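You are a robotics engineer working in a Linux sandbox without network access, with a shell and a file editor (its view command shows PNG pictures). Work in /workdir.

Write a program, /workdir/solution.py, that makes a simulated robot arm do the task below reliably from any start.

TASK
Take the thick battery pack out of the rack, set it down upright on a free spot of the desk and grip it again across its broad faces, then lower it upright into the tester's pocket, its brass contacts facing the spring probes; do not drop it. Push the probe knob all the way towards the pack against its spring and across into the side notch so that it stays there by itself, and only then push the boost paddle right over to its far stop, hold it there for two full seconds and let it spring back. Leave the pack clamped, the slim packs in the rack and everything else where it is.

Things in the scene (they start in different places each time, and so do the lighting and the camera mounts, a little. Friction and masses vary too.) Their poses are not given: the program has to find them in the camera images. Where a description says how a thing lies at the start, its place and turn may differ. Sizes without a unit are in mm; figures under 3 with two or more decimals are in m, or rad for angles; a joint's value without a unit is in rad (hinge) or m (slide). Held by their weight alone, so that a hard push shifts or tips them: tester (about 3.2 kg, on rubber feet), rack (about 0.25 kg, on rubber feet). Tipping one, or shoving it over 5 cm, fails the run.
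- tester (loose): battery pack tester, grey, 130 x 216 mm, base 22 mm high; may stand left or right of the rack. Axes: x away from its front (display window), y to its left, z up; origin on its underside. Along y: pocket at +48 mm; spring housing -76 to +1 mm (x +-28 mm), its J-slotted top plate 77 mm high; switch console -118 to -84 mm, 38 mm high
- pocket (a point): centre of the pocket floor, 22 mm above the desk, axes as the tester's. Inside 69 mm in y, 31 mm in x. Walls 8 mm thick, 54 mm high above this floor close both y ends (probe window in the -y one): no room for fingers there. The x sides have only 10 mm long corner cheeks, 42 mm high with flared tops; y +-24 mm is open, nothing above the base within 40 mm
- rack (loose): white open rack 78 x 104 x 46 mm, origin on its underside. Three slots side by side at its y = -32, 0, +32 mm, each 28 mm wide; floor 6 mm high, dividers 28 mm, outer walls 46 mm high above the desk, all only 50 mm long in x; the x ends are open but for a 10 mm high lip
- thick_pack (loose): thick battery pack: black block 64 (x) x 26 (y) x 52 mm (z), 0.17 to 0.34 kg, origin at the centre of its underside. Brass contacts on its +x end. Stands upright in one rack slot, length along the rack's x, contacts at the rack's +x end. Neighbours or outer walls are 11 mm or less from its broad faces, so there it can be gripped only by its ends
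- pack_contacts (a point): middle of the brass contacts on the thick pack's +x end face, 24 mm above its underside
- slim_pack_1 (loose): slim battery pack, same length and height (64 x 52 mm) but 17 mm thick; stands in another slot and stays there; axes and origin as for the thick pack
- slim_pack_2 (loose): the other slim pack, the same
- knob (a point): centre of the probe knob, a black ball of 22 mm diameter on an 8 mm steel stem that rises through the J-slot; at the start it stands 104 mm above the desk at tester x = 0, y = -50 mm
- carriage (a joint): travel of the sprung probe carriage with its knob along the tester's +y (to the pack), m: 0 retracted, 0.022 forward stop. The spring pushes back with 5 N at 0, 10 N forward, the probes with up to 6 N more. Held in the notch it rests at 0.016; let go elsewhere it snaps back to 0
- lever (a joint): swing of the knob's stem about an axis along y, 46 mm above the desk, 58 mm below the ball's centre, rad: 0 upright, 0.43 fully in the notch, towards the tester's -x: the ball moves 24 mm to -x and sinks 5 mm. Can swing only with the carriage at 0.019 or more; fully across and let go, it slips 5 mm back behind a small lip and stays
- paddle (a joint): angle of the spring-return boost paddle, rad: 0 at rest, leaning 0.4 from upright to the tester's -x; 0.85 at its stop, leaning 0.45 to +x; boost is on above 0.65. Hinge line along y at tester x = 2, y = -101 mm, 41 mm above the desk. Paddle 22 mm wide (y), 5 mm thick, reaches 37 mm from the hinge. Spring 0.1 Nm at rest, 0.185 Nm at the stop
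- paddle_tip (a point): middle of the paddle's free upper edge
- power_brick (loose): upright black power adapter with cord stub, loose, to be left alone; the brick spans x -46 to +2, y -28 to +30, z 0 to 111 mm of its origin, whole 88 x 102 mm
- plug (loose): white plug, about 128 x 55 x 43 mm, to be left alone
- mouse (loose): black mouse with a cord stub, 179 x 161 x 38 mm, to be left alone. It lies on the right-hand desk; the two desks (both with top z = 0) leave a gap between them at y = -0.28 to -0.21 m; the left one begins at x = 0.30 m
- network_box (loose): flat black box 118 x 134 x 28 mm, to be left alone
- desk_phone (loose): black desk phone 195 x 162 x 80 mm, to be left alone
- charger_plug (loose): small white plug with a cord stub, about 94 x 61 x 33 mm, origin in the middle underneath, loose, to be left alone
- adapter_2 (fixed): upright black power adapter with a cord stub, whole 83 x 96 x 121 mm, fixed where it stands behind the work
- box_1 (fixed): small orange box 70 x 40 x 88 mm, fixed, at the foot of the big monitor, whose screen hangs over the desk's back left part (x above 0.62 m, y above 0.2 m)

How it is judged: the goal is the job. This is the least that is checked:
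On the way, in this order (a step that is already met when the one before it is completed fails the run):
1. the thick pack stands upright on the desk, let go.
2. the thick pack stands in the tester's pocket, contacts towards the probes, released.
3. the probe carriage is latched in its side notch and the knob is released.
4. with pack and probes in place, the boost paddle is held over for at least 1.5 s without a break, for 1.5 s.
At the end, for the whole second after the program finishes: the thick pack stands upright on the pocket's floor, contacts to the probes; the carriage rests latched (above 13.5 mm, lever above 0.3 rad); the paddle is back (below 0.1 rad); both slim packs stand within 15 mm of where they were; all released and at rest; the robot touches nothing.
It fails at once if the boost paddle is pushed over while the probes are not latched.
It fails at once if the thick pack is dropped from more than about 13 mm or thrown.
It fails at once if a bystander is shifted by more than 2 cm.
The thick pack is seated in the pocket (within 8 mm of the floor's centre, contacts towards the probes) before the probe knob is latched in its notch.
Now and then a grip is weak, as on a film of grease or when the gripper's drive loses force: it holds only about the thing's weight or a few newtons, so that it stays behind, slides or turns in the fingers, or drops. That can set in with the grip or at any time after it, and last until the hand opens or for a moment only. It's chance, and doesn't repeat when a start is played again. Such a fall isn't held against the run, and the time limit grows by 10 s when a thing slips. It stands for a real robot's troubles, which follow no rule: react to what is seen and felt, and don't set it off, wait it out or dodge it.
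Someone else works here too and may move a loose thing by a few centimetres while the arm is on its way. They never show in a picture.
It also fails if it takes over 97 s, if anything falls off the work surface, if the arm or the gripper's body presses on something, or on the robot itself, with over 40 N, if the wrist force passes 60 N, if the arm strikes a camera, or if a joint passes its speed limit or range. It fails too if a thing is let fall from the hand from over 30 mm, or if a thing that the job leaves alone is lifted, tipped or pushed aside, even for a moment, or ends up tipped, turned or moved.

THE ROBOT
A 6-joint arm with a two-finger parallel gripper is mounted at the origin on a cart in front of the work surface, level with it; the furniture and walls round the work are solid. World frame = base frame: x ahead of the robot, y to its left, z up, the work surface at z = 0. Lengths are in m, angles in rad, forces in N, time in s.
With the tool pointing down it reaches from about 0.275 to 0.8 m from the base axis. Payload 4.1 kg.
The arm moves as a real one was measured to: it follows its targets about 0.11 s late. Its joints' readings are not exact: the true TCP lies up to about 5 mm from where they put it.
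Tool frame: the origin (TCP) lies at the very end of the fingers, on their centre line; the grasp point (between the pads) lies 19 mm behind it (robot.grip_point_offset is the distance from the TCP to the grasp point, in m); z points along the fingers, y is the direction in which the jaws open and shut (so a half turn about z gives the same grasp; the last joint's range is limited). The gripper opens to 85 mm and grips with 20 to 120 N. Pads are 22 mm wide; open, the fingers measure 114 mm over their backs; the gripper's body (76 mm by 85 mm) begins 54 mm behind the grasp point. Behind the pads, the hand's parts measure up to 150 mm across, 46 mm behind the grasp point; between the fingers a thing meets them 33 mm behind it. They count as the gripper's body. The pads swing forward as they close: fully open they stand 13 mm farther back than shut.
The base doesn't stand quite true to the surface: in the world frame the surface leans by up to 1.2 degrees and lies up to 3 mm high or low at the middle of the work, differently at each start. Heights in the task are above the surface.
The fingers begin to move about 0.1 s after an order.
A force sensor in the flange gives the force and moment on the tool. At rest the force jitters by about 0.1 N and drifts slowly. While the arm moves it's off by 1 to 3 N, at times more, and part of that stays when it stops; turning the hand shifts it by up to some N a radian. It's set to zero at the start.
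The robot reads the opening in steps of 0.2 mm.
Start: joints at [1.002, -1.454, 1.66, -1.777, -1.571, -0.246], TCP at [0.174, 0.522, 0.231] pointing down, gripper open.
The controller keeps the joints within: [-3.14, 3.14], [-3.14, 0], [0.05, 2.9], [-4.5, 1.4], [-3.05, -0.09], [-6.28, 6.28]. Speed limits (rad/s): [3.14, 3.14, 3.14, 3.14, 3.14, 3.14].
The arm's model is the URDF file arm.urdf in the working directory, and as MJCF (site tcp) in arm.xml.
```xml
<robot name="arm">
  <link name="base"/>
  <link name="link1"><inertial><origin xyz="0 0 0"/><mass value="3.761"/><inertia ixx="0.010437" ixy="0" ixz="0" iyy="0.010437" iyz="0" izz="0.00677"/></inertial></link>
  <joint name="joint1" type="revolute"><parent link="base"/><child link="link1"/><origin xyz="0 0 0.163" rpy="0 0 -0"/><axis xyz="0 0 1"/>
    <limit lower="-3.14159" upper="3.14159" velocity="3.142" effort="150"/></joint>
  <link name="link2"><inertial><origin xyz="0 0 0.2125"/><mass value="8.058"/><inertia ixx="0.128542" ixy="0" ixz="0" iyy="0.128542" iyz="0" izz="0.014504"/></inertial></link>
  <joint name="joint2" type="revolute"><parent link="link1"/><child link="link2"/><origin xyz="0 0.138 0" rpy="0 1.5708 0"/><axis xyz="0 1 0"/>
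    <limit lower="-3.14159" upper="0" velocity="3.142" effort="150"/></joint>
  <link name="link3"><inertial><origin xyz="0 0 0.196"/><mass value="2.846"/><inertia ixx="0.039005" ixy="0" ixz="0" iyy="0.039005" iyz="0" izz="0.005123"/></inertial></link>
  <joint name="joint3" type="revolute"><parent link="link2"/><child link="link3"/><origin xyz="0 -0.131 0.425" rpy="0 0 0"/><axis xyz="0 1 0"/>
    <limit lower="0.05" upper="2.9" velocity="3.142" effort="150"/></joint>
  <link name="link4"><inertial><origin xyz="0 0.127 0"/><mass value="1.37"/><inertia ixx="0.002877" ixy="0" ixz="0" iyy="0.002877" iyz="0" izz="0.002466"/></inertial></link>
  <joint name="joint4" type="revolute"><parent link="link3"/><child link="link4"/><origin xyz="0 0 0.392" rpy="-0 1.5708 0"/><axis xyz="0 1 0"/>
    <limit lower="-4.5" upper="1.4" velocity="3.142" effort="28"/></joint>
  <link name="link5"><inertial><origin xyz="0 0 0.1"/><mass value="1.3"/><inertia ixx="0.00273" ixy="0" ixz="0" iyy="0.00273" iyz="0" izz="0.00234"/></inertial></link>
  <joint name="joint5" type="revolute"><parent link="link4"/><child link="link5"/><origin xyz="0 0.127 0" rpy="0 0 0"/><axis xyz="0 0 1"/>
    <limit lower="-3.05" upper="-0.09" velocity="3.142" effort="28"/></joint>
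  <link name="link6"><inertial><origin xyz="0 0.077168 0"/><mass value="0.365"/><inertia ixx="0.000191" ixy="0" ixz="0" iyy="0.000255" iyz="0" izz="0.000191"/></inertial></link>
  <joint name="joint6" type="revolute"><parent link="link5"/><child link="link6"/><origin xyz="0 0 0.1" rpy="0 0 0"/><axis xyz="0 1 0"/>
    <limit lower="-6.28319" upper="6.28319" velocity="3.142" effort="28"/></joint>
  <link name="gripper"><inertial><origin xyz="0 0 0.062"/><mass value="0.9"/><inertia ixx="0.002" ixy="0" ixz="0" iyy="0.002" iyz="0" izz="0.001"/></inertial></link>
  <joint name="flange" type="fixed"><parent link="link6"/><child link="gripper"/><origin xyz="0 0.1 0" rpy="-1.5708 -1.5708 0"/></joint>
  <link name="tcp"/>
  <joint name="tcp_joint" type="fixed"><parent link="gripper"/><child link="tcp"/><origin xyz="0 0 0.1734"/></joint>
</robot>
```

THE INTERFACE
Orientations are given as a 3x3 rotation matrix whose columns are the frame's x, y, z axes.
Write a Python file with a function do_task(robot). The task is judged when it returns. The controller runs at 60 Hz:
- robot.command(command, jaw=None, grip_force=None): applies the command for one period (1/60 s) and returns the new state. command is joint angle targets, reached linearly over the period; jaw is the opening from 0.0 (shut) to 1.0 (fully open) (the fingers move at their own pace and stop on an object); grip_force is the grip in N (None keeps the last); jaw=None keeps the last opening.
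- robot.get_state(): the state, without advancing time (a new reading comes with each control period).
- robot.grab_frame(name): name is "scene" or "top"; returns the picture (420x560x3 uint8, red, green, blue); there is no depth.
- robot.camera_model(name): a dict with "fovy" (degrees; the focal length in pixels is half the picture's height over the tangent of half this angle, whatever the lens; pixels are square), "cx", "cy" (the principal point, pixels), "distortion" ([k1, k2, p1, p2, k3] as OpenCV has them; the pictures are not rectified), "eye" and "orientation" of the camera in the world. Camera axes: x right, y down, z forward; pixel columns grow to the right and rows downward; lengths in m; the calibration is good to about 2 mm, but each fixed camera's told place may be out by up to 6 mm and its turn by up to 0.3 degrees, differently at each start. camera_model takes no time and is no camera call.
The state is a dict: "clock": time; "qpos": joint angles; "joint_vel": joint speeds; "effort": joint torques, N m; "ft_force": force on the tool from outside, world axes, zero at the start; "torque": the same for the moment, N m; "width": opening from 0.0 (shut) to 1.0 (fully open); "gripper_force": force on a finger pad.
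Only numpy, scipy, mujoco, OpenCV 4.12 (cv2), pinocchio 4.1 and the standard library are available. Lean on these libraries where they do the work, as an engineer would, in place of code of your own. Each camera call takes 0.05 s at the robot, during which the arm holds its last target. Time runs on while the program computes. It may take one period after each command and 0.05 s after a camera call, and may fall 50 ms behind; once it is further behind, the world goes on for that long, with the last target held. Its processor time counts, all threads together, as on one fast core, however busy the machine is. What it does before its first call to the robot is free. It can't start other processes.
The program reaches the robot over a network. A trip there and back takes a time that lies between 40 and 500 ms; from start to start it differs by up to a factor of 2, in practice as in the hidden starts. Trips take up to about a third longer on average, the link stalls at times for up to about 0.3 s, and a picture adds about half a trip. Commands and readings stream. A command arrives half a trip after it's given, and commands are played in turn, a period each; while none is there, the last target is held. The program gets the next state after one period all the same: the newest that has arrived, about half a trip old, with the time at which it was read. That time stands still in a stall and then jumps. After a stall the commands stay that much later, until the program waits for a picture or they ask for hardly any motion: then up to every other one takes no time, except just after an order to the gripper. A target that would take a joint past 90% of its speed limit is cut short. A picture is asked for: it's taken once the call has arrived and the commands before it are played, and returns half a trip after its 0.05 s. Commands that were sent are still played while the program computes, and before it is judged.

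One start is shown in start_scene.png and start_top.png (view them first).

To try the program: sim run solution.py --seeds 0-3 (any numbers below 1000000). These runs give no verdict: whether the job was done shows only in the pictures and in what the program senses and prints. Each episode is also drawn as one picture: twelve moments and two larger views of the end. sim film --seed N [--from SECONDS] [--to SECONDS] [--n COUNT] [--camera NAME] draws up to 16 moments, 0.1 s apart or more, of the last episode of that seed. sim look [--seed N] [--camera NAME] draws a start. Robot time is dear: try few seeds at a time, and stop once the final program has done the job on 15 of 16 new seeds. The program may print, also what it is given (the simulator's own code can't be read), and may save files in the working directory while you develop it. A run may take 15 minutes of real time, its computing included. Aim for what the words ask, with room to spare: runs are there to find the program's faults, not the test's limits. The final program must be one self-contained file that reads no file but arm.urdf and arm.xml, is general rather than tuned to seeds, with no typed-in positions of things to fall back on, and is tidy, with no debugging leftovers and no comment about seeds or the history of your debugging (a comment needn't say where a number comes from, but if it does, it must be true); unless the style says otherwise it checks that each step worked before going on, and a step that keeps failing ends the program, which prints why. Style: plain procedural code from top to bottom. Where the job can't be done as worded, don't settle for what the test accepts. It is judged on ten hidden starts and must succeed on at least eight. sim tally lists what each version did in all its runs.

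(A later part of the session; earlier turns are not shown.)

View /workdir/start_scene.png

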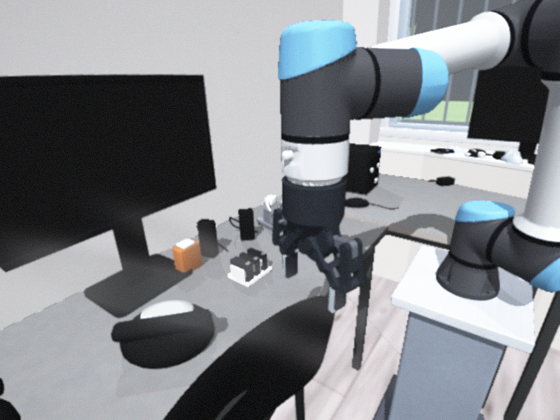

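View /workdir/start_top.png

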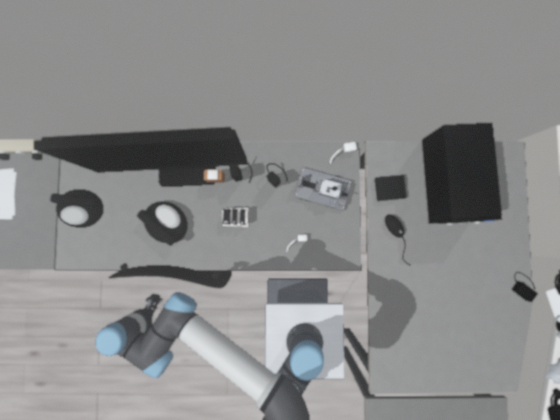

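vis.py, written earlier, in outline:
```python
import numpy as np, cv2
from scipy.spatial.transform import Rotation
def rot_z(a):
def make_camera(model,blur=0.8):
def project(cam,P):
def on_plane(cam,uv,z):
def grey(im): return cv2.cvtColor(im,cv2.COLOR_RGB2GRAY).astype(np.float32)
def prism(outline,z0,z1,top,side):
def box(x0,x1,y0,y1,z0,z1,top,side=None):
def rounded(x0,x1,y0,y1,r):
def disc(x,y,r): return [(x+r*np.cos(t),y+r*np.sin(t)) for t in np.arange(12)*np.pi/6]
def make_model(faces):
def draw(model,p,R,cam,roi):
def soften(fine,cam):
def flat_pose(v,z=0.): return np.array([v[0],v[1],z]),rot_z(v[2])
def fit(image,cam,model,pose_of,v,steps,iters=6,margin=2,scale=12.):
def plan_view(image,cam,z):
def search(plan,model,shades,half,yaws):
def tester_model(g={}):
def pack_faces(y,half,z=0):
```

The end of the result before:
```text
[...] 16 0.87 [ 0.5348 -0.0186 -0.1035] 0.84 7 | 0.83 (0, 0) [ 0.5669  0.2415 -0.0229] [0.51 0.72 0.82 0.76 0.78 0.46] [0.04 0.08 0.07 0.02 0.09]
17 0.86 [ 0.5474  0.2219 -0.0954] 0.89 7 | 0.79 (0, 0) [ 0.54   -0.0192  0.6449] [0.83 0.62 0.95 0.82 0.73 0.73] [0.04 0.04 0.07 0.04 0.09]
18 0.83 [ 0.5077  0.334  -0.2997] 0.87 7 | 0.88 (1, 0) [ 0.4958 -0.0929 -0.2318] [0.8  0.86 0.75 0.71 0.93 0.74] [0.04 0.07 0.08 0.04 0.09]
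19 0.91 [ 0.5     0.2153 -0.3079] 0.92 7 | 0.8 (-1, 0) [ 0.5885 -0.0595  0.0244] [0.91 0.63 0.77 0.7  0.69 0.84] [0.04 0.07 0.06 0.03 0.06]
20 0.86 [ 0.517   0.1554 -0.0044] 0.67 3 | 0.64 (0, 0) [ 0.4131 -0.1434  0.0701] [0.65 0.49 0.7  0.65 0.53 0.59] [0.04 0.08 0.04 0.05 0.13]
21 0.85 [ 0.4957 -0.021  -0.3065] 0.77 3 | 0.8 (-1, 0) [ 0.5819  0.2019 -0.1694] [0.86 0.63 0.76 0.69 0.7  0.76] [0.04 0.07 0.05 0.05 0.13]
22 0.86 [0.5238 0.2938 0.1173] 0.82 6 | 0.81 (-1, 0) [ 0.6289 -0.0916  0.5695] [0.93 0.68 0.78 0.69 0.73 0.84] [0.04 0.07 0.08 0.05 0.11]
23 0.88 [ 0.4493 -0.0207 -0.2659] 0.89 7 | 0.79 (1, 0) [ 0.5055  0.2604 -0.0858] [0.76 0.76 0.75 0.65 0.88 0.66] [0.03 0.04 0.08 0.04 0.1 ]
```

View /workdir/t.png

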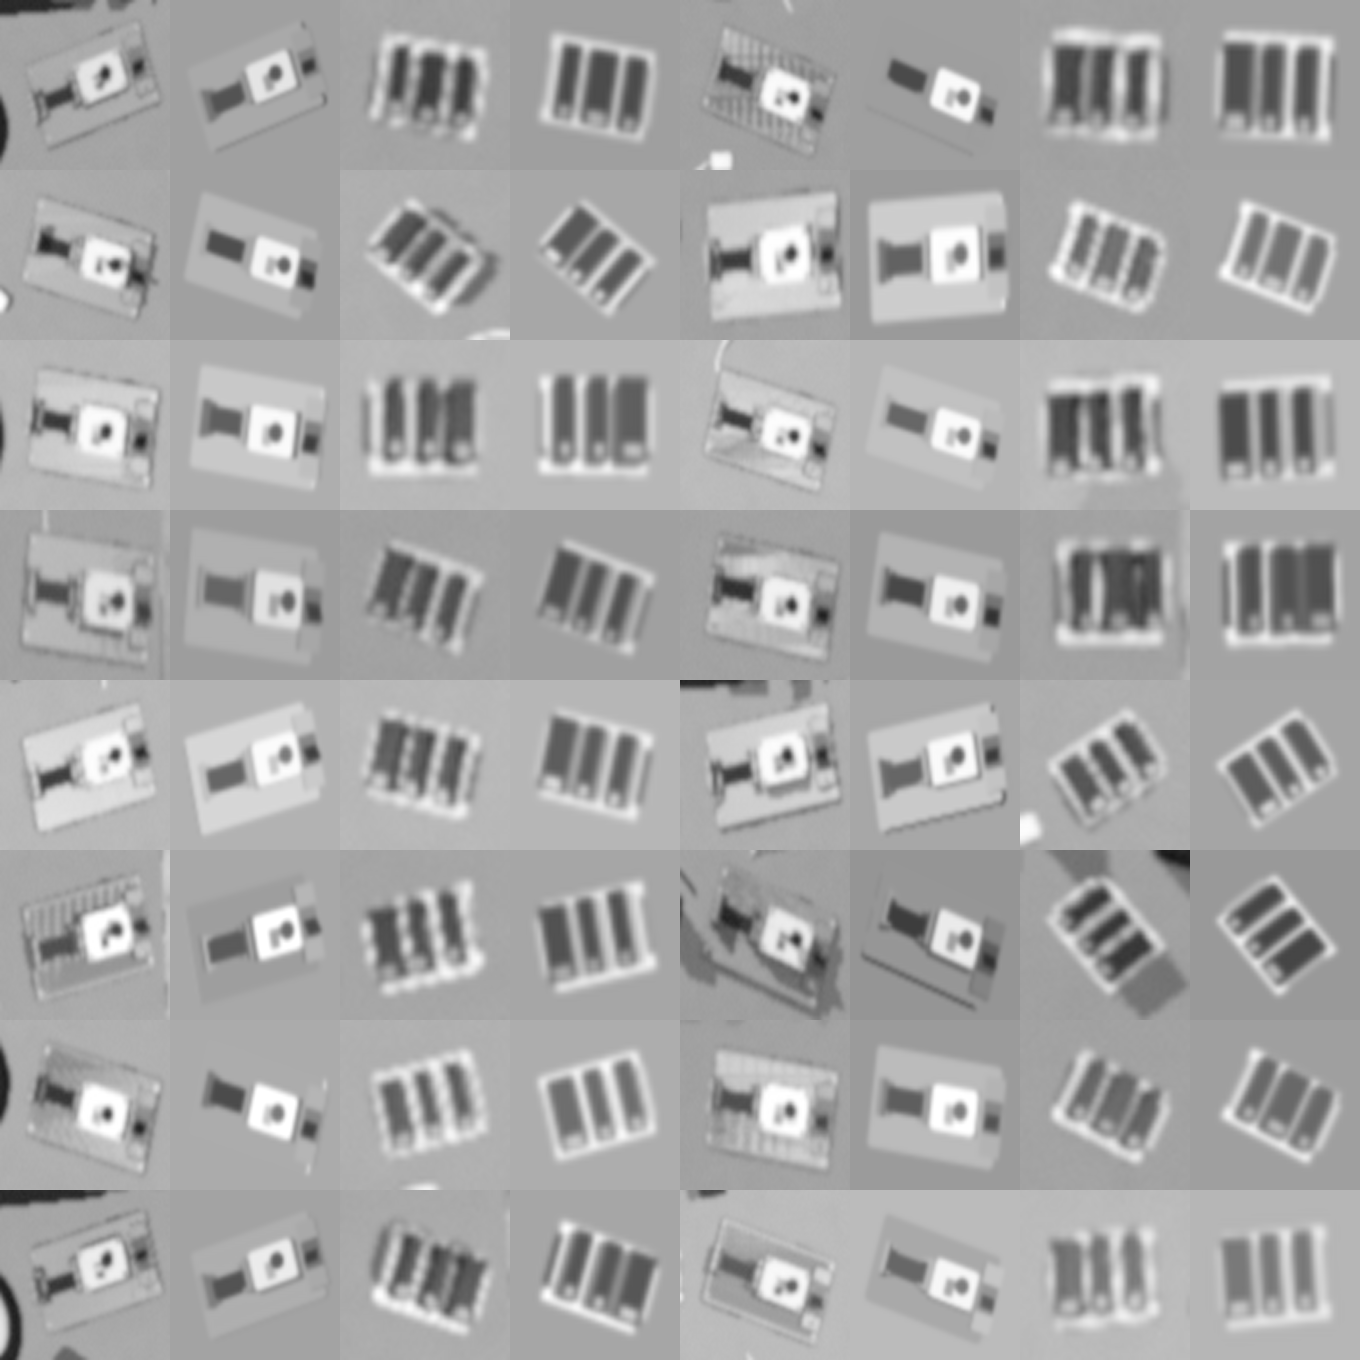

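```bash
cd /workdir; cat > rec.py <<'E'

# ---- development recorder ----
_inner = do_task
def do_task(robot):
    import pickle, os, traceback, builtins
    out = {'cams': {n: robot.camera_model(n) for n in ('scene', 'top')}, 'log': [], 'shots': [], 'notes': []}
    class Tap:
        grip_point_offset = robot.grip_point_offset
        def command(self, q, jaw=None, grip_force=None):
            s = robot.command(q, jaw, grip_force); out['log'].append((np.array(q), jaw, grip_force, s)); return s
        def get_state(self): return robot.get_state()
        def camera_model(self, n): return robot.camera_model(n)
        def grab_frame(self, n):
            im = robot.grab_frame(n); out['shots'].append((n, im, robot.get_state(), len(out['log']))); return im
    def note(*a):
        t = robot.get_state()['clock']; out['notes'].append((t, a)); builtins.print('%5.1f' % t, *a)
    np.set_printoptions(precision=4, suppress=True, linewidth=200)
    globals()['print'] = note
    try: _inner(Tap())
    except Exception: builtins.print(traceback.format_exc())
    key = 'data/r%d.pkl' % (int(abs(out['cams']['top']['eye'][0]) * 1e7) % 100000)
    pickle.dump(out, open(key, 'wb')); builtins.print(key)
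E
cat > exp_body.py <<'E'

import mujoco
from types import SimpleNamespace
M=mujoco.MjModel.from_xml_path('arm.xml'); D=mujoco.MjData(M)
def fk(q):
    D.qpos[:]=q; mujoco.mj_kinematics(M,D); return D.site_xpos[0].copy(), D.site_xmat[0].reshape(3,3).copy()
def ik(p,R,q):
    q=q.copy(); J=np.zeros((6,6))
    for _ in range(50):
        p0,R0=fk(q); e=np.r_[p-p0,Rotation.from_matrix(R@R0.T).as_rotvec()]
        if np.abs(e).max()<1e-6: break
        mujoco.mj_comPos(M,D); mujoco.mj_jacSite(M,D,J[:3],J[3:],0)
        d=np.linalg.solve(J,e); q+=d*min(1,0.3/np.abs(d).max())
    return q
def hand(a): return np.array([[-np.sin(a),np.cos(a),0],[np.cos(a),np.sin(a),0],[0,0,-1]])
def cap_px(im,uv):
    u,v=np.round(uv).astype(int); c=im[v-26:v+27,u-26:u+27].astype(np.float32); b=cv2.resize(c[...,2]-c[...,0],None,fx=4,fy=4,interpolation=cv2.INTER_CUBIC)
    m=(b>.45*np.median(b[86:126,86:126])).astype(np.uint8); n,l,st,ce=cv2.connectedComponentsWithStats(m); k=l[106,106]
    return (ce[k]+.5)/4-.5+[u-26,v-26]
def do_task(robot):
    A=SimpleNamespace(s=robot.get_state()); A.q=A.s['qpos'].copy(); A.p,R=fk(A.q); A.a=np.arctan2(R[1,1],R[0,1])
    def cmd(p,a,jaw=None,f=None):
        A.p=np.array(p,float); A.a=a; A.q=ik(A.p,hand(a),A.q); A.s=robot.command(A.q,jaw,f); return A.s
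    def go(p,a,T,jaw=None,f=None):
        p0,a0=A.p.copy(),A.a; n=int(T*60)
        for i in range(1,n+1):
            u=i/n; u=u**3*(10-15*u+6*u*u); cmd(p0+(np.array(p)-p0)*u,a0+(a-a0)*u,jaw,f)
    def wait(T,jaw=None,f=None): return np.mean([cmd(A.p,A.a,jaw,f)['ft_force'] for _ in range(int(T*60))][-10:],0)
    def touch(d,v,dist,lim):
        f0=wait(.4); p0=A.p.copy(); d=np.array(d,float)
        for i in range(int(dist/v*60)):
            s=cmd(A.p+d*v/60,A.a)
            if -(s['ft_force']-f0)@d>lim: break
        pc=fk(s['qpos'])[0]; f=wait(.6); print('touch',pc,'cmd',A.p,'meas',fk(A.s['qpos'])[0],f-f0)
    def shot(): wait(.25); return robot.grab_frame('top'),robot.grab_frame('scene')
    cam=make_camera(robot.camera_model('top'))
    g=grey(robot.grab_frame('top')); plan=plan_view(g,cam,.055); TM=tester_model()
    go(A.p+[0,0,.08],A.a,.6); go([.33,0.1,.28],0,1.5); shot()
    go([cam['eye'][0],cam['eye'][1],.15],0,1.2); im,_=shot()
    P=A.p+[0,0,.325]; off=P-on_plane(cam,cap_px(im,project(cam,P)[0]),P[2]); print('off',off)
    t=fit(g,cam,TM,flat_pose,search(plan,TM,TS,45,np.radians(np.arange(-40,40,10)))[1],np.array([.001,.001,.015]),8)['v']
    v=search(plan,rack_model(None),RS,25,np.radians(np.arange(-90,90,7.5)))[1]
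    fs={k:fit(g,cam,rack_model(k),flat_pose,v,np.array([.001,.001,.03]),5,1) for k in(-1,0,1)}; k=max(fs,key=lambda k:fs[k]['score']); r=fs[k]['v']
    print(t,k,r)
    T=lambda x,y,z: np.r_[t[:2],0]+off+rot_z(t[2])@np.array([x,y,z])*MM
    go(T(0,0,150),t[2],1.2,0.); shot()
    go(T(12,-15,95),t[2],.8); touch([0,0,-1],.008,.03,4); go(T(12,-15,100),t[2],.4)
    Rt=rot_z(t[2])
    go(T(-50,-20,100),t[2],.6); go(T(-50,-20,62),t[2],.6); touch(Rt[:,0],.008,.03,4); go(T(-50,-20,62),t[2],.4); go(T(-50,-20,130),t[2],.6)
    go(T(50,-20,130),t[2],.8); go(T(50,-20,62),t[2],.7); touch(-Rt[:,0],.008,.03,4); go(T(50,-20,62),t[2],.4); go(T(50,-20,130),t[2],.6)
    go(T(0,112,130),t[2],.9); go(T(0,112,62),t[2],.7); touch(-Rt[:,1],.008,.03,4); go(T(0,112,62),t[2],.4); go(T(0,112,150),t[2],.7); shot()
    pk=np.r_[r[:2],0]+off+rot_z(r[2])@[0,.032*k,0]
    go(pk+[0,0,.15],r[2],1.5,1.); shot(); go(pk+[0,0,.075],r[2],.7); shot(); go(pk+[0,0,.024],r[2],1.); f0=wait(.4); print('closing')
    f=wait(1.,0.,40); print(f-f0,A.s['width']*85,A.s['gripper_force'])
    go(pk+[0,0,.1],r[2],1.5); print(wait(.4)-f0,A.s['width']*85); shot()
    go(pk+[0,0,.2],r[2],.8); go([.3,.35,.3],r[2],1.6); go([.22,.55,.33],r[2],1.2)
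    for a in (.6,-.2,-1.,-1.8,-2.6,-3.4): go(A.p,a,.8); shot()
    go([.3,.35,.3],r[2],2.2); go(pk+[0,0,.2],r[2],1.6)
E
cat vis.py exp_body.py rec.py > exp.py; sim run exp.py --seeds 1
```

```text
seed 1: ran (51.21 s, 0.08 s of it while the program computed)
  peaks (forces smoothed over 0.04 s; joint_speed as a share of its limit): {'wrist_N': 21.88, 'joint_speed': 0.89}
  printed:
      4.6 off [ 0.004  -0.0079  0.    ]
      4.7 [0.526  0.357  0.3228] 0 [ 0.457   0.0287 -0.1878]
     10.3 touch [0.5462 0.3387 0.08  ] cmd [0.5462 0.3387 0.0785] meas [0.5464 0.3387 0.0797] [-7.6697 -3.6823 17.116 ]
     14.2 touch [0.4974 0.3171 0.062 ] cmd [0.4989 0.3176 0.062 ] meas [0.4979 0.3173 0.0619] [-16.941   -7.4617  11.2761]
     18.9 touch [0.5762 0.3435 0.0621] cmd [0.5747 0.3429 0.062 ] meas [0.5754 0.3431 0.0621] [11.1524  4.7033 -5.9036]
     24.3 touch [0.4984 0.4435 0.062 ] cmd [0.499  0.4419 0.062 ] meas [0.4984 0.4433 0.0621] [-0.8637 13.1849 -2.8016]
     30.7 closing
     31.7 [-1.415   0.2773  7.7463] 63.21252927400467 41.74328148365021
     33.6 [-0.514  -0.4724 -2.8833] 63.21252927400467
    data/r67647.pkl
seed 1 drawn, picture: /workdir/pics/film_28_1.png
1 run
```

```bash
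cd /workdir; cat > an.py <<'E'
import pickle,cv2,numpy as np,mujoco,sys
np.set_printoptions(precision=4,suppress=True,linewidth=200)
M=mujoco.MjModel.from_xml_path('arm.xml'); D=mujoco.MjData(M)
def fk(q):
    D.qpos[:]=q; mujoco.mj_kinematics(M,D); return D.site_xpos[0].copy(), D.site_xmat[0].reshape(3,3).copy()
def load(k): return pickle.load(open('data/r%s.pkl'%k,'rb'))
def trace(d,t0,t1,step=3,R=np.eye(3),o=np.zeros(3)):
    L=[l for l in d['log'] if t0<=l[3]['clock']<=t1]
    for q,j,g,s in L[::step]:
        print('%.2f'%s['clock'],((fk(q)[0]-o)@R*1e3).round(1),((fk(s['qpos'])[0]-o)@R*1e3).round(1),'F',(s['ft_force']@R).round(1),'M',(s['torque']@R).round(2),'w %.1f'%(s['width']*85),'g %.0f'%s['gripper_force'],j)
E
python -c "
from an import *
from vis import *
d=load(67647); R=rot_z(.3228); o=np.array([.53,.3491,0])
trace(d,9,10.3,3,R,o); print(); trace(d,12.8,14.2,3,R,o); print(); trace(d,23,24.3,3,R,o);print(); trace(d,29.4,33.6,4)
cam=make_camera(d['cams']['scene']); T=[]
for n,im,s,i in d['shots'][-12:]:
  if n=='scene':
    u,v=project(cam,fk(s['qpos'])[0])[0].astype(int); T.append(cv2.resize(im[v-55:v+45,u-50:u+50],(460,460),interpolation=cv2.INTER_CUBIC))
cv2.imwrite('t.png',np.vstack([np.hstack(T[:3]),np.hstack(T[3:])])[...,::-1])
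"
```

View /workdir/t.png

```text
9.01 [ 12.  -15.   83.9] [ 12.  -15.   85.4] F [2.7 2.4 0.1] M [ 0.01 -0.02 -0.04] w 0.0 g 0 None
9.06 [ 12.  -15.   83.5] [ 12. -15.  85.] F [3.  2.3 0.1] M [ 0.02 -0.02 -0.04] w 0.0 g 0 None
9.11 [ 12.  -15.   83.1] [ 12.  -15.   84.6] F [3.  1.9 0.2] M [ 0.01 -0.02 -0.04] w 0.0 g 0 None
9.16 [ 12.  -15.   82.7] [ 12.  -15.   84.2] F [3.1 2.2 0.6] M [ 0.02 -0.01 -0.03] w 0.0 g 0 None
9.21 [ 12.  -15.   82.3] [ 12.  -15.   83.8] F [2.9 2.2 0.6] M [ 0.02 -0.02 -0.04] w 0.0 g 0 None
9.26 [ 12.  -15.   81.9] [ 12.  -15.   83.4] F [3.1 2.5 0.6] M [ 0.01 -0.02 -0.04] w 0.0 g 0 None
9.31 [ 12.  -15.   81.5] [ 12. -15.  83.] F [3.2 2.6 0.2] M [ 0.02 -0.02 -0.04] w 0.0 g 0 None
9.36 [ 12.  -15.   81.1] [ 12.  -15.   82.6] F [2.9 2.3 0.2] M [ 0.01 -0.02 -0.04] w 0.0 g 0 None
9.41 [ 12.  -15.   80.7] [ 12.  -15.   82.2] F [3.1 2.7 0.5] M [ 0.02 -0.02 -0.04] w 0.0 g 0 None
9.46 [ 12.  -15.   80.3] [ 12.  -15.   81.8] F [ 3.1  2.3 -0.3] M [ 0.01 -0.02 -0.04] w 0.0 g 0 None
9.51 [ 12.  -15.   79.9] [ 12.  -15.   81.4] F [2.9 2.3 0.2] M [ 0.02 -0.02 -0.04] w 0.0 g 0 None
9.56 [ 12.  -15.   79.5] [ 12. -15.  81.] F [3.5 2.3 0.6] M [ 0.02 -0.02 -0.04] w 0.0 g 0 None
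9.61 [ 12.  -15.   79.1] [ 12.  -15.   80.6] F [3.  2.6 0.5] M [ 0.02 -0.02 -0.04] w 0.0 g 0 None
9.66 [ 12.  -15.   78.7] [ 12.  -15.   80.2] F [2.6 2.3 0.7] M [ 0.02 -0.02 -0.04] w 0.0 g 0 None
9.71 [ 12.  -15.   78.5] [ 12.1 -15.   79.9] F [0.9 2.3 6.7] M [-0.05  0.68 -0.04] w 0.0 g 3 None
9.76 [ 12.  -15.   78.5] [ 12.1 -15.   79.8] F [-2.   1.8 11.5] M [-0.13  1.39 -0.04] w 0.0 g 5 None
9.81 [ 12.  -15.   78.5] [ 12.2 -15.   79.7] F [-4.1  1.4 15.8] M [-0.2   2.02 -0.04] w 0.0 g 8 None
9.86 [ 12.  -15.   78.5] [ 12.2 -15.   79.7] F [-5.3  1.5 17.3] M [-0.25  2.3  -0.04] w 0.0 g 8 None
9.91 [ 12.  -15.   78.5] [ 12.2 -15.   79.7] F [-5.6  1.1 17.6] M [-0.27  2.39 -0.04] w 0.0 g 8 None
9.96 [ 12.  -15.   78.5] [ 12.2 -15.   79.7] F [-5.7  1.3 17.9] M [-0.28  2.4  -0.03] w 0.0 g 8 None
10.01 [ 12.  -15.   78.5] [ 12.3 -15.   79.7] F [-5.6  1.3 17.4] M [-0.28  2.4  -0.03] w 0.0 g 8 None
10.06 [ 12.  -15.   78.5] [ 12.2 -15.   79.7] F [-5.8  1.3 17.4] M [-0.28  2.41 -0.03] w 0.0 g 8 None
10.11 [ 12.  -15.   78.5] [ 12.3 -15.   79.7] F [-6.   1.5 17.9] M [-0.28  2.41 -0.04] w 0.0 g 8 None
10.16 [ 12.  -15.   78.5] [ 12.3 -15.   79.7] F [-5.7  1.  17.4] M [-0.29  2.41 -0.04] w 0.0 g 8 None
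10.21 [ 12.  -15.   78.5] [ 12.2 -15.   79.7] F [-5.7  1.6 17.7] M [-0.28  2.4  -0.03] w 0.0 g 8 None
10.26 [ 12.  -15.   78.5] [ 12.2 -15.   79.7] F [-5.5  1.6 17.3] M [-0.29  2.41 -0.03] w 0.0 g 8 None

12.81 [-45.8 -20.   62. ] [-47.3 -20.   62. ] F [2.9 2.7 0.4] M [ 0.01 -0.03 -0.04] w 0.0 g 0 None
12.86 [-45.4 -20.   62. ] [-46.9 -20.   62. ] F [2.7 2.6 0.3] M [ 0.02 -0.02 -0.04] w 0.0 g 0 None
12.91 [-45. -20.  62.] [-46.5 -20.   62. ] F [3.1 2.4 0. ] M [ 0.01 -0.02 -0.03] w 0.0 g 0 None
12.96 [-44.6 -20.   62. ] [-46.1 -20.   62. ] F [3.1 2.4 0.4] M [ 0.01 -0.02 -0.04] w 0.0 g 0 None
13.01 [-44.2 -20.   62. ] [-45.7 -20.   62. ] F [2.6 2.  0.3] M [ 0.01 -0.03 -0.03] w 0.0 g 0 None
13.06 [-43.8 -20.   62. ] [-45.3 -20.   62. ] F [2.6 2.3 0.3] M [ 0.02 -0.02 -0.04] w 0.0 g 0 None
13.11 [-43.4 -20.   62. ] [-44.9 -20.   62. ] F [2.9 2.7 0.4] M [ 0.02 -0.03 -0.04] w 0.0 g 0 None
13.16 [-43. -20.  62.] [-44.5 -20.   62. ] F [2.5 2.3 0.2] M [ 0.01 -0.02 -0.04] w 0.0 g 0 None
13.21 [-42.6 -20.   62. ] [-44.1 -20.   62. ] F [2.7 2.3 0.8] M [ 0.01 -0.02 -0.03] w 0.0 g 0 None
13.26 [-42.2 -20.   62. ] [-43.7 -20.   62. ] F [3.  2.6 0.1] M [ 0.01 -0.02 -0.03] w 0.0 g 0 None
13.31 [-41.8 -20.   62. ] [-43.3 -20.   62. ] F [3.2 2.4 0.3] M [ 0.01 -0.01 -0.03] w 0.0 g 0 None
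13.36 [-41.4 -20.   62. ] [-42.9 -20.   62. ] F [3.  2.2 0.3] M [ 0.01 -0.02 -0.05] w 0.0 g 0 None
13.41 [-41. -20.  62.] [-42.5 -20.   62. ] F [ 2.8  2.1 -0.1] M [ 0.01 -0.02 -0.03] w 0.0 g 0 None
13.46 [-40.6 -20.   62. ] [-42.1 -20.   62. ] F [3.2 2.3 0.3] M [ 0.01 -0.02 -0.04] w 0.0 g 0 None
13.51 [-40.2 -20.   62. ] [-41.7 -20.   62. ] F [2.9 2.6 0.7] M [ 0.02 -0.02 -0.04] w 0.0 g 0 None
13.56 [-39.8 -20.   62. ] [-41.3 -20.   62. ] F [3.1 2.4 0.4] M [ 0.01 -0.02 -0.04] w 0.0 g 0 None
13.61 [-39.4 -20.   62. ] [-41. -20.  62.] F [-1.   1.9  2.7] M [-0.07  1.03 -0.06] w -0.0 g 2 None
13.66 [-39.4 -20.   62. ] [-40.8 -20.   61.9] F [-5.8  1.7  6.1] M [-0.2   2.2  -0.08] w -0.0 g 4 None
13.71 [-39.4 -20.   62. ] [-40.7 -20.   61.9] F [-10.4   1.1   8.8] M [-0.34  3.31 -0.09] w -0.0 g 7 None
13.76 [-39.4 -20.   62. ] [-40.6 -20.   61.9] F [-13.7   0.9  11.3] M [-0.44  4.13 -0.11] w -0.0 g 8 None
13.81 [-39.4 -20.   62. ] [-40.5 -20.   61.9] F [-14.7   0.5  11.3] M [-0.48  4.45 -0.11] w -0.0 g 9 None
13.86 [-39.4 -20.   62. ] [-40.5 -20.   61.9] F [-15.    0.8  11.4] M [-0.51  4.54 -0.11] w -0.0 g 9 None
13.91 [-39.4 -20.   62. ] [-40.5 -20.   61.9] F [-15.1   0.2  11.7] M [-0.52  4.58 -0.11] w -0.0 g 9 None
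13.96 [-39.4 -20.   62. ] [-40.5 -20.   61.9] F [-15.5   0.5  11.5] M [-0.53  4.59 -0.11] w -0.0 g 9 None
14.01 [-39.4 -20.   62. ] [-40.5 -20.   61.9] F [-15.2   0.5  11.5] M [-0.53  4.59 -0.11] w -0.0 g 9 None
14.06 [-39.4 -20.   62. ] [-40.5 -20.   61.9] F [-15.1   0.5  11.2] M [-0.53  4.6  -0.12] w -0.0 g 9 None
14.11 [-39.4 -20.   62. ] [-40.5 -20.   61.9] F [-15.4   0.3  11.8] M [-0.53  4.6  -0.11] w -0.0 g 9 None
14.16 [-39.4 -20.   62. ] [-40.5 -20.   61.9] F [-15.2   0.5  11.7] M [-0.53  4.6  -0.11] w -0.0 g 9 None

23.01 [  0.  103.2  62. ] [  0.  104.6  62. ] F [3.4 2.7 0.5] M [ 0.02 -0.02 -0.03] w 0.0 g 0 None
23.06 [  0.  102.8  62. ] [  0.  104.2  62. ] F [3.  3.1 0.2] M [ 0.03 -0.02 -0.03] w 0.0 g 0 None
23.11 [  0.  102.4  62. ] [  0.  103.8  62. ] F [3.2 3.1 0.1] M [ 0.02 -0.02 -0.04] w 0.0 g 0 None
23.16 [  0. 102.  62.] [  0.  103.4  62. ] F [3.3 2.4 0.4] M [ 0.02 -0.02 -0.04] w 0.0 g 0 None
23.21 [  0.  101.6  62. ] [  0. 103.  62.] F [3.5 2.9 0.2] M [ 0.02 -0.02 -0.05] w 0.0 g 0 None
23.26 [  0.  101.2  62. ] [ -0.  102.6  62. ] F [ 3.6  2.6 -0. ] M [ 0.01 -0.02 -0.03] w 0.0 g 0 None
23.31 [  0.  100.8  62. ] [  0.  102.2  62. ] F [3.1 2.3 0.2] M [ 0.01 -0.03 -0.04] w 0.0 g 0 None
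23.36 [  0.  100.4  62. ] [  0.  101.9  62. ] F [3.1 3.  0.3] M [ 0.03 -0.02 -0.04] w 0.0 g 0 None
23.41 [  0. 100.  62.] [  0.  101.4  62. ] F [3.  2.6 0.3] M [ 0.01 -0.02 -0.04] w 0.0 g 0 None
23.46 [ 0.  99.6 62. ] [  0. 101.  62.] F [3.2 2.8 0.1] M [ 0.01 -0.02 -0.04] w 0.0 g 0 None
23.51 [ 0.  99.2 62. ] [  0.  100.6  62. ] F [3.4 2.6 0.2] M [ 0.02 -0.02 -0.04] w 0.0 g 0 None
23.56 [ 0.  98.8 62. ] [  0.  100.2  62. ] F [3.1 2.9 0. ] M [ 0.02 -0.02 -0.04] w 0.0 g 0 None
23.61 [ 0.  98.4 62. ] [ 0.  99.9 62. ] F [3.2 2.7 0. ] M [ 0.02 -0.02 -0.04] w 0.0 g 0 None
23.66 [ 0. 98. 62.] [ 0.  99.6 62. ] F [ 3.5  5.8 -0.5] M [ 1.   -0.13 -0.06] w 0.0 g 2 None
23.71 [ 0.  97.8 62. ] [ 0.  99.5 62. ] F [ 4.7  8.9 -1.2] M [ 1.72 -0.32 -0.06] w -0.0 g 3 None
23.76 [ 0.  97.8 62. ] [-0.  99.4 62.1] F [ 5.2 11.9 -1.5] M [ 2.44 -0.5  -0.06] w -0.0 g 5 None
23.81 [ 0.  97.8 62. ] [-0.  99.3 62.1] F [ 5.8 13.8 -2.1] M [ 3.04 -0.66 -0.05] w 0.0 g 6 None
23.86 [ 0.  97.8 62. ] [-0.  99.3 62.1] F [ 5.8 15.1 -2.4] M [ 3.28 -0.75 -0.06] w 0.0 g 6 None
23.91 [ 0.  97.8 62. ] [-0.1 99.3 62.1] F [ 6.3 15.1 -2.6] M [ 3.35 -0.8  -0.05] w 0.0 g 6 None
23.96 [ 0.  97.8 62. ] [-0.1 99.3 62.1] F [ 6.6 15.  -2.9] M [ 3.37 -0.82 -0.05] w 0.0 g 6 None
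24.01 [ 0.  97.8 62. ] [-0.1 99.3 62.1] F [ 6.3 15.1 -2.4] M [ 3.37 -0.83 -0.05] w 0.0 g 6 None
24.06 [ 0.  97.8 62. ] [-0.  99.3 62.1] F [ 6.4 15.3 -2.8] M [ 3.36 -0.83 -0.05] w 0.0 g 6 None
24.11 [ 0.  97.8 62. ] [-0.1 99.3 62.1] F [ 6.5 15.3 -2.8] M [ 3.36 -0.83 -0.05] w 0.0 g 6 None
24.16 [ 0.  97.8 62. ] [-0.1 99.3 62.1] F [ 6.2 15.  -2.6] M [ 3.36 -0.83 -0.05] w 0.0 g 6 None
24.21 [ 0.  97.8 62. ] [-0.1 99.3 62.1] F [ 6.3 15.1 -2.7] M [ 3.36 -0.83 -0.04] w 0.0 g 6 None
24.26 [ 0.  97.8 62. ] [-0.1 99.3 62.1] F [ 6.5 15.2 -2.8] M [ 3.35 -0.83 -0.05] w 0.0 g 6 None

29.40 [461.   20.8  74.6] [461.   20.8  75. ] F [ 0.9  1.  -0.2] M [ 0.   -0.01 -0.01] w 85.0 g 0 None
29.47 [461.   20.8  73.2] [461.   20.8  75. ] F [ 0.9  1.  -0.1] M [ 0.01 -0.01 -0.01] w 85.0 g 0 None
29.53 [461.   20.8  70.6] [461.   20.8  74.8] F [1.4 1.  0.1] M [ 0.   -0.01 -0.01] w 85.0 g 0 None
29.60 [461.   20.8  66.7] [461.1  20.8  74. ] F [1.3 0.9 0.6] M [ 0.   -0.01 -0.01] w 85.0 g 0 None
29.67 [461.   20.8  61.7] [461.1  20.8  72.2] F [1.5 1.  0.5] M [ 0.01 -0.01 -0.01] w 85.0 g 0 None
29.73 [461.   20.8  55.8] [461.1  20.8  69.1] F [0.6 1.2 0.3] M [ 0.01  0.   -0.  ] w 85.0 g 0 None
29.80 [461.   20.8  49.5] [461.1  20.8  65. ] F [0.4 0.5 0.1] M [-0.01 -0.01 -0.01] w 85.0 g 0 None
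29.87 [461.   20.8  43.2] [461.1  20.8  59.8] F [1.2 1.1 1.5] M [-0.   -0.01 -0.02] w 85.0 g 0 None
29.93 [461.   20.8  37.3] [461.1  20.7  53.9] F [0.9 0.4 0.1] M [ 0.   -0.02 -0.  ] w 85.0 g 0 None
30.00 [461.   20.8  32.3] [461.1  20.8  47.7] F [ 1.5  0.9 -0.3] M [ 0.   -0.01 -0.01] w 85.0 g 0 None
30.07 [461.   20.8  28.4] [461.   20.8  41.6] F [0.8 0.9 0.5] M [ 0.01 -0.01  0.  ] w 85.0 g 0 None
30.13 [461.   20.8  25.8] [461.   20.8  36.1] F [ 1.   1.1 -0.7] M [ 0.01 -0.01 -0.01] w 85.0 g 0 None
30.20 [461.   20.8  24.4] [461.   20.8  31.5] F [ 0.5  0.9 -0.7] M [ 0.01  0.   -0.  ] w 85.0 g 0 None
30.27 [461.   20.8  24. ] [460.9  20.8  28. ] F [ 1.2  0.8 -0.1] M [ 0.   -0.02 -0.  ] w 85.0 g 0 None
30.33 [461.   20.8  24. ] [461.   20.8  25.8] F [0.5 0.6 0. ] M [ 0.01 -0.01 -0.  ] w 85.0 g 0 None
30.40 [461.   20.8  24. ] [460.9  20.8  24.6] F [ 1.1  1.3 -0.3] M [ 0.   -0.01 -0.  ] w 85.0 g 0 None
30.47 [461.   20.8  24. ] [461.   20.8  24.1] F [1.3 1.  0.1] M [ 0.01 -0.01 -0.  ] w 85.0 g 0 None
30.53 [461.   20.8  24. ] [461.   20.8  24. ] F [0.9 1.1 0. ] M [ 0.01 -0.01 -0.  ] w 85.0 g 0 None
30.60 [461.   20.8  24. ] [461.   20.8  24. ] F [1.1 1.3 0.1] M [ 0.01 -0.01 -0.01] w 85.0 g 0 None
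30.67 [461.   20.8  24. ] [461.   20.8  24. ] F [1.1 1.  0.1] M [ 0.   -0.01 -0.  ] w 85.0 g 0 None
30.73 [461.   20.8  24. ] [461.   20.8  24. ] F [0.9 1.1 0.2] M [ 0.   -0.02 -0.01] w 85.0 g 0 0.0
30.80 [461.   20.8  24. ] [461.   20.8  24. ] F [1.  1.1 0.2] M [ 0.01 -0.01 -0.  ] w 85.0 g 0 0.0
30.87 [461.   20.8  24. ] [461.   20.8  24. ] F [0.8 0.9 0.2] M [-0.   -0.01 -0.01] w 85.0 g 0 0.0
30.93 [461.   20.8  24. ] [461.   20.8  24. ] F [1.1 1.1 0.3] M [ 0. -0. -0.] w 78.5 g 0 0.0
31.00 [461.   20.8  24. ] [461.   20.8  24. ] F [1.2 1.2 0.1] M [ 0.   -0.01 -0.01] w 69.4 g 0 0.0
31.07 [461.   20.8  24. ] [461.3  20.7  24.3] F [-1.   1.9 11. ] M [ 0.24  0.96 -0.01] w 63.2 g 42 0.0
31.13 [461.   20.8  24. ] [461.3  20.7  24.4] F [-0.2  1.6  8.2] M [ 0.14  0.59 -0.01] w 63.2 g 42 0.0
31.20 [461.   20.8  24. ] [461.3  20.7  24.4] F [-0.   1.6  8.2] M [ 0.14  0.58 -0.01] w 63.2 g 42 0.0
31.27 [461.   20.8  24. ] [461.3  20.7  24.4] F [-0.2  1.4  8. ] M [ 0.13  0.59 -0.01] w 63.2 g 42 0.0
31.33 [461.   20.8  24. ] [461.3  20.7  24.4] F [-0.1  1.6  7.5] M [ 0.14  0.58 -0.02] w 63.2 g 42 0.0
31.40 [461.   20.8  24. ] [461.3  20.7  24.4] F [-0.3  1.4  7.9] M [ 0.14  0.58 -0.02] w 63.2 g 42 0.0
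31.47 [461.   20.8  24. ] [461.3  20.7  24.3] F [-0.3  1.4  7.8] M [ 0.13  0.58 -0.01] w 63.2 g 42 0.0
31.53 [461.   20.8  24. ] [461.3  20.7  24.4] F [-0.2  1.5  8.1] M [ 0.13  0.58 -0.01] w 63.2 g 42 0.0
31.60 [461.   20.8  24. ] [461.3  20.7  24.4] F [-0.4  1.3  7.9] M [ 0.14  0.58 -0.01] w 63.2 g 42 0.0
31.67 [461.   20.8  24. ] [461.3  20.7  24.4] F [-0.4  1.3  7.8] M [ 0.13  0.57 -0.01] w 63.2 g 42 0.0
31.73 [461.   20.8  24. ] [461.3  20.7  24.4] F [-0.5  1.5  8.2] M [ 0.14  0.58 -0.02] w 63.2 g 42 None
31.80 [461.   20.8  24.2] [461.3  20.7  24.4] F [-0.2  1.5  7.9] M [ 0.13  0.58 -0.01] w 63.2 g 42 None
31.87 [461.   20.8  24.9] [461.3  20.7  24.4] F [-0.1  1.5  7.9] M [ 0.13  0.53 -0.01] w 63.2 g 42 None
31.93 [461.   20.8  26.2] [461.3  20.7  24.4] F [1.6 1.  3.7] M [ 0.03 -0.   -0.  ] w 63.2 g 43 None
32.00 [461.   20.8  28.4] [461.   20.8  24.6] F [ 0.7  0.9 -2.7] M [ 0.03  0.01 -0.  ] w 63.2 g 44 None
32.07 [461.   20.8  31.4] [460.8  20.8  25.3] F [ 0.9  0.9 -2.9] M [ 0.01  0.   -0.01] w 63.2 g 44 None
32.13 [461.   20.8  35.3] [460.8  20.8  26.9] F [ 0.7  0.5 -3. ] M [-0.    0.   -0.01] w 63.2 g 44 None
32.20 [461.   20.8  40. ] [460.8  20.8  29.3] F [ 0.4  0.4 -3.1] M [ 0.   -0.    0.01] w 63.2 g 44 None
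32.27 [461.   20.8  45.3] [460.8  20.8  32.6] F [ 0.1  0.6 -2.6] M [ 0.   -0.   -0.02] w 63.2 g 44 None
32.33 [461.   20.8  51.1] [460.8  20.8  36.7] F [ 0.8  0.7 -2.9] M [ 0.01  0.   -0.01] w 63.2 g 44 None
32.40 [461.   20.8  57.3] [460.8  20.8  41.5] F [ 0.8  0.7 -3.7] M [-0. -0. -0.] w 63.2 g 44 None
32.47 [461.   20.8  63.6] [460.8  20.8  46.9] F [ 0.5  0.7 -2.7] M [ 0.01  0.01 -0.01] w 63.2 g 44 None
32.53 [461.   20.8  69.9] [460.9  20.8  52.8] F [ 0.4  0.4 -3.3] M [-0.  0. -0.] w 63.2 g 44 None
32.60 [461.   20.8  75.9] [460.9  20.8  58.9] F [ 0.9  0.1 -3.3] M [-0. -0. -0.] w 63.2 g 44 None
32.67 [461.   20.8  81.5] [460.9  20.8  65.2] F [ 0.8  0.7 -2.8] M [ 0.01  0.   -0.  ] w 63.2 g 44 None
32.73 [461.   20.8  86.5] [460.9  20.8  71.3] F [ 0.4  0.  -2.5] M [ 0.    0.01 -0.  ] w 63.2 g 44 None
32.80 [461.   20.8  90.7] [460.9  20.8  77.2] F [ 0.6  1.3 -2.3] M [ 0.    0.01 -0.01] w 63.2 g 44 None
32.87 [461.   20.8  94.2] [461.   20.8  82.6] F [ 1.1  1.  -2. ] M [ 0.   -0.   -0.01] w 63.2 g 44 None
32.93 [461.   20.8  96.8] [461.   20.8  87.3] F [ 0.5  0.9 -1.7] M [0.01 0.   0.  ] w 63.2 g 44 None
33.00 [461.   20.8  98.5] [461.   20.8  91.4] F [-0.2  0.9 -1.7] M [-0.    0.   -0.01] w 63.2 g 44 None
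33.07 [461.   20.8  99.5] [461.   20.8  94.5] F [ 0.2  1.  -2.2] M [ 0.01 -0.    0.  ] w 63.2 g 44 None
33.13 [461.   20.8  99.9] [460.9  20.8  96.9] F [ 0.6  0.2 -2.7] M [-0.    0.   -0.01] w 63.2 g 44 None
33.20 [461.   20.8 100. ] [460.9  20.8  98.4] F [ 0.7  0.4 -2.2] M [ 0.01  0.   -0.  ] w 63.2 g 44 None
33.27 [461.   20.8 100. ] [460.9  20.8  99.3] F [ 1.   0.5 -2.6] M [ 0.01  0.   -0.  ] w 63.2 g 44 None
33.33 [461.   20.8 100. ] [460.9  20.8  99.7] F [ 0.5  0.7 -2.3] M [ 0.  0. -0.] w 63.2 g 44 None
33.40 [461.   20.8 100. ] [460.9  20.8  99.8] F [ 0.3  0.6 -2.4] M [-0.01 -0.01 -0.01] w 63.2 g 44 None
33.47 [461.   20.8 100. ] [460.9  20.8  99.8] F [ 0.6  0.7 -2.4] M [ 0.    0.   -0.01] w 63.2 g 44 None
33.53 [461.   20.8 100. ] [460.9  20.8  99.8] F [ 0.4  0.8 -2.9] M [-0.    0.   -0.01] w 63.2 g 44 None
33.60 [461.   20.8 100. ] [460.9  20.8  99.8] F [ 0.4  0.5 -2.6] M [-0.   -0.01 -0.  ] w 63.2 g 44 None
```

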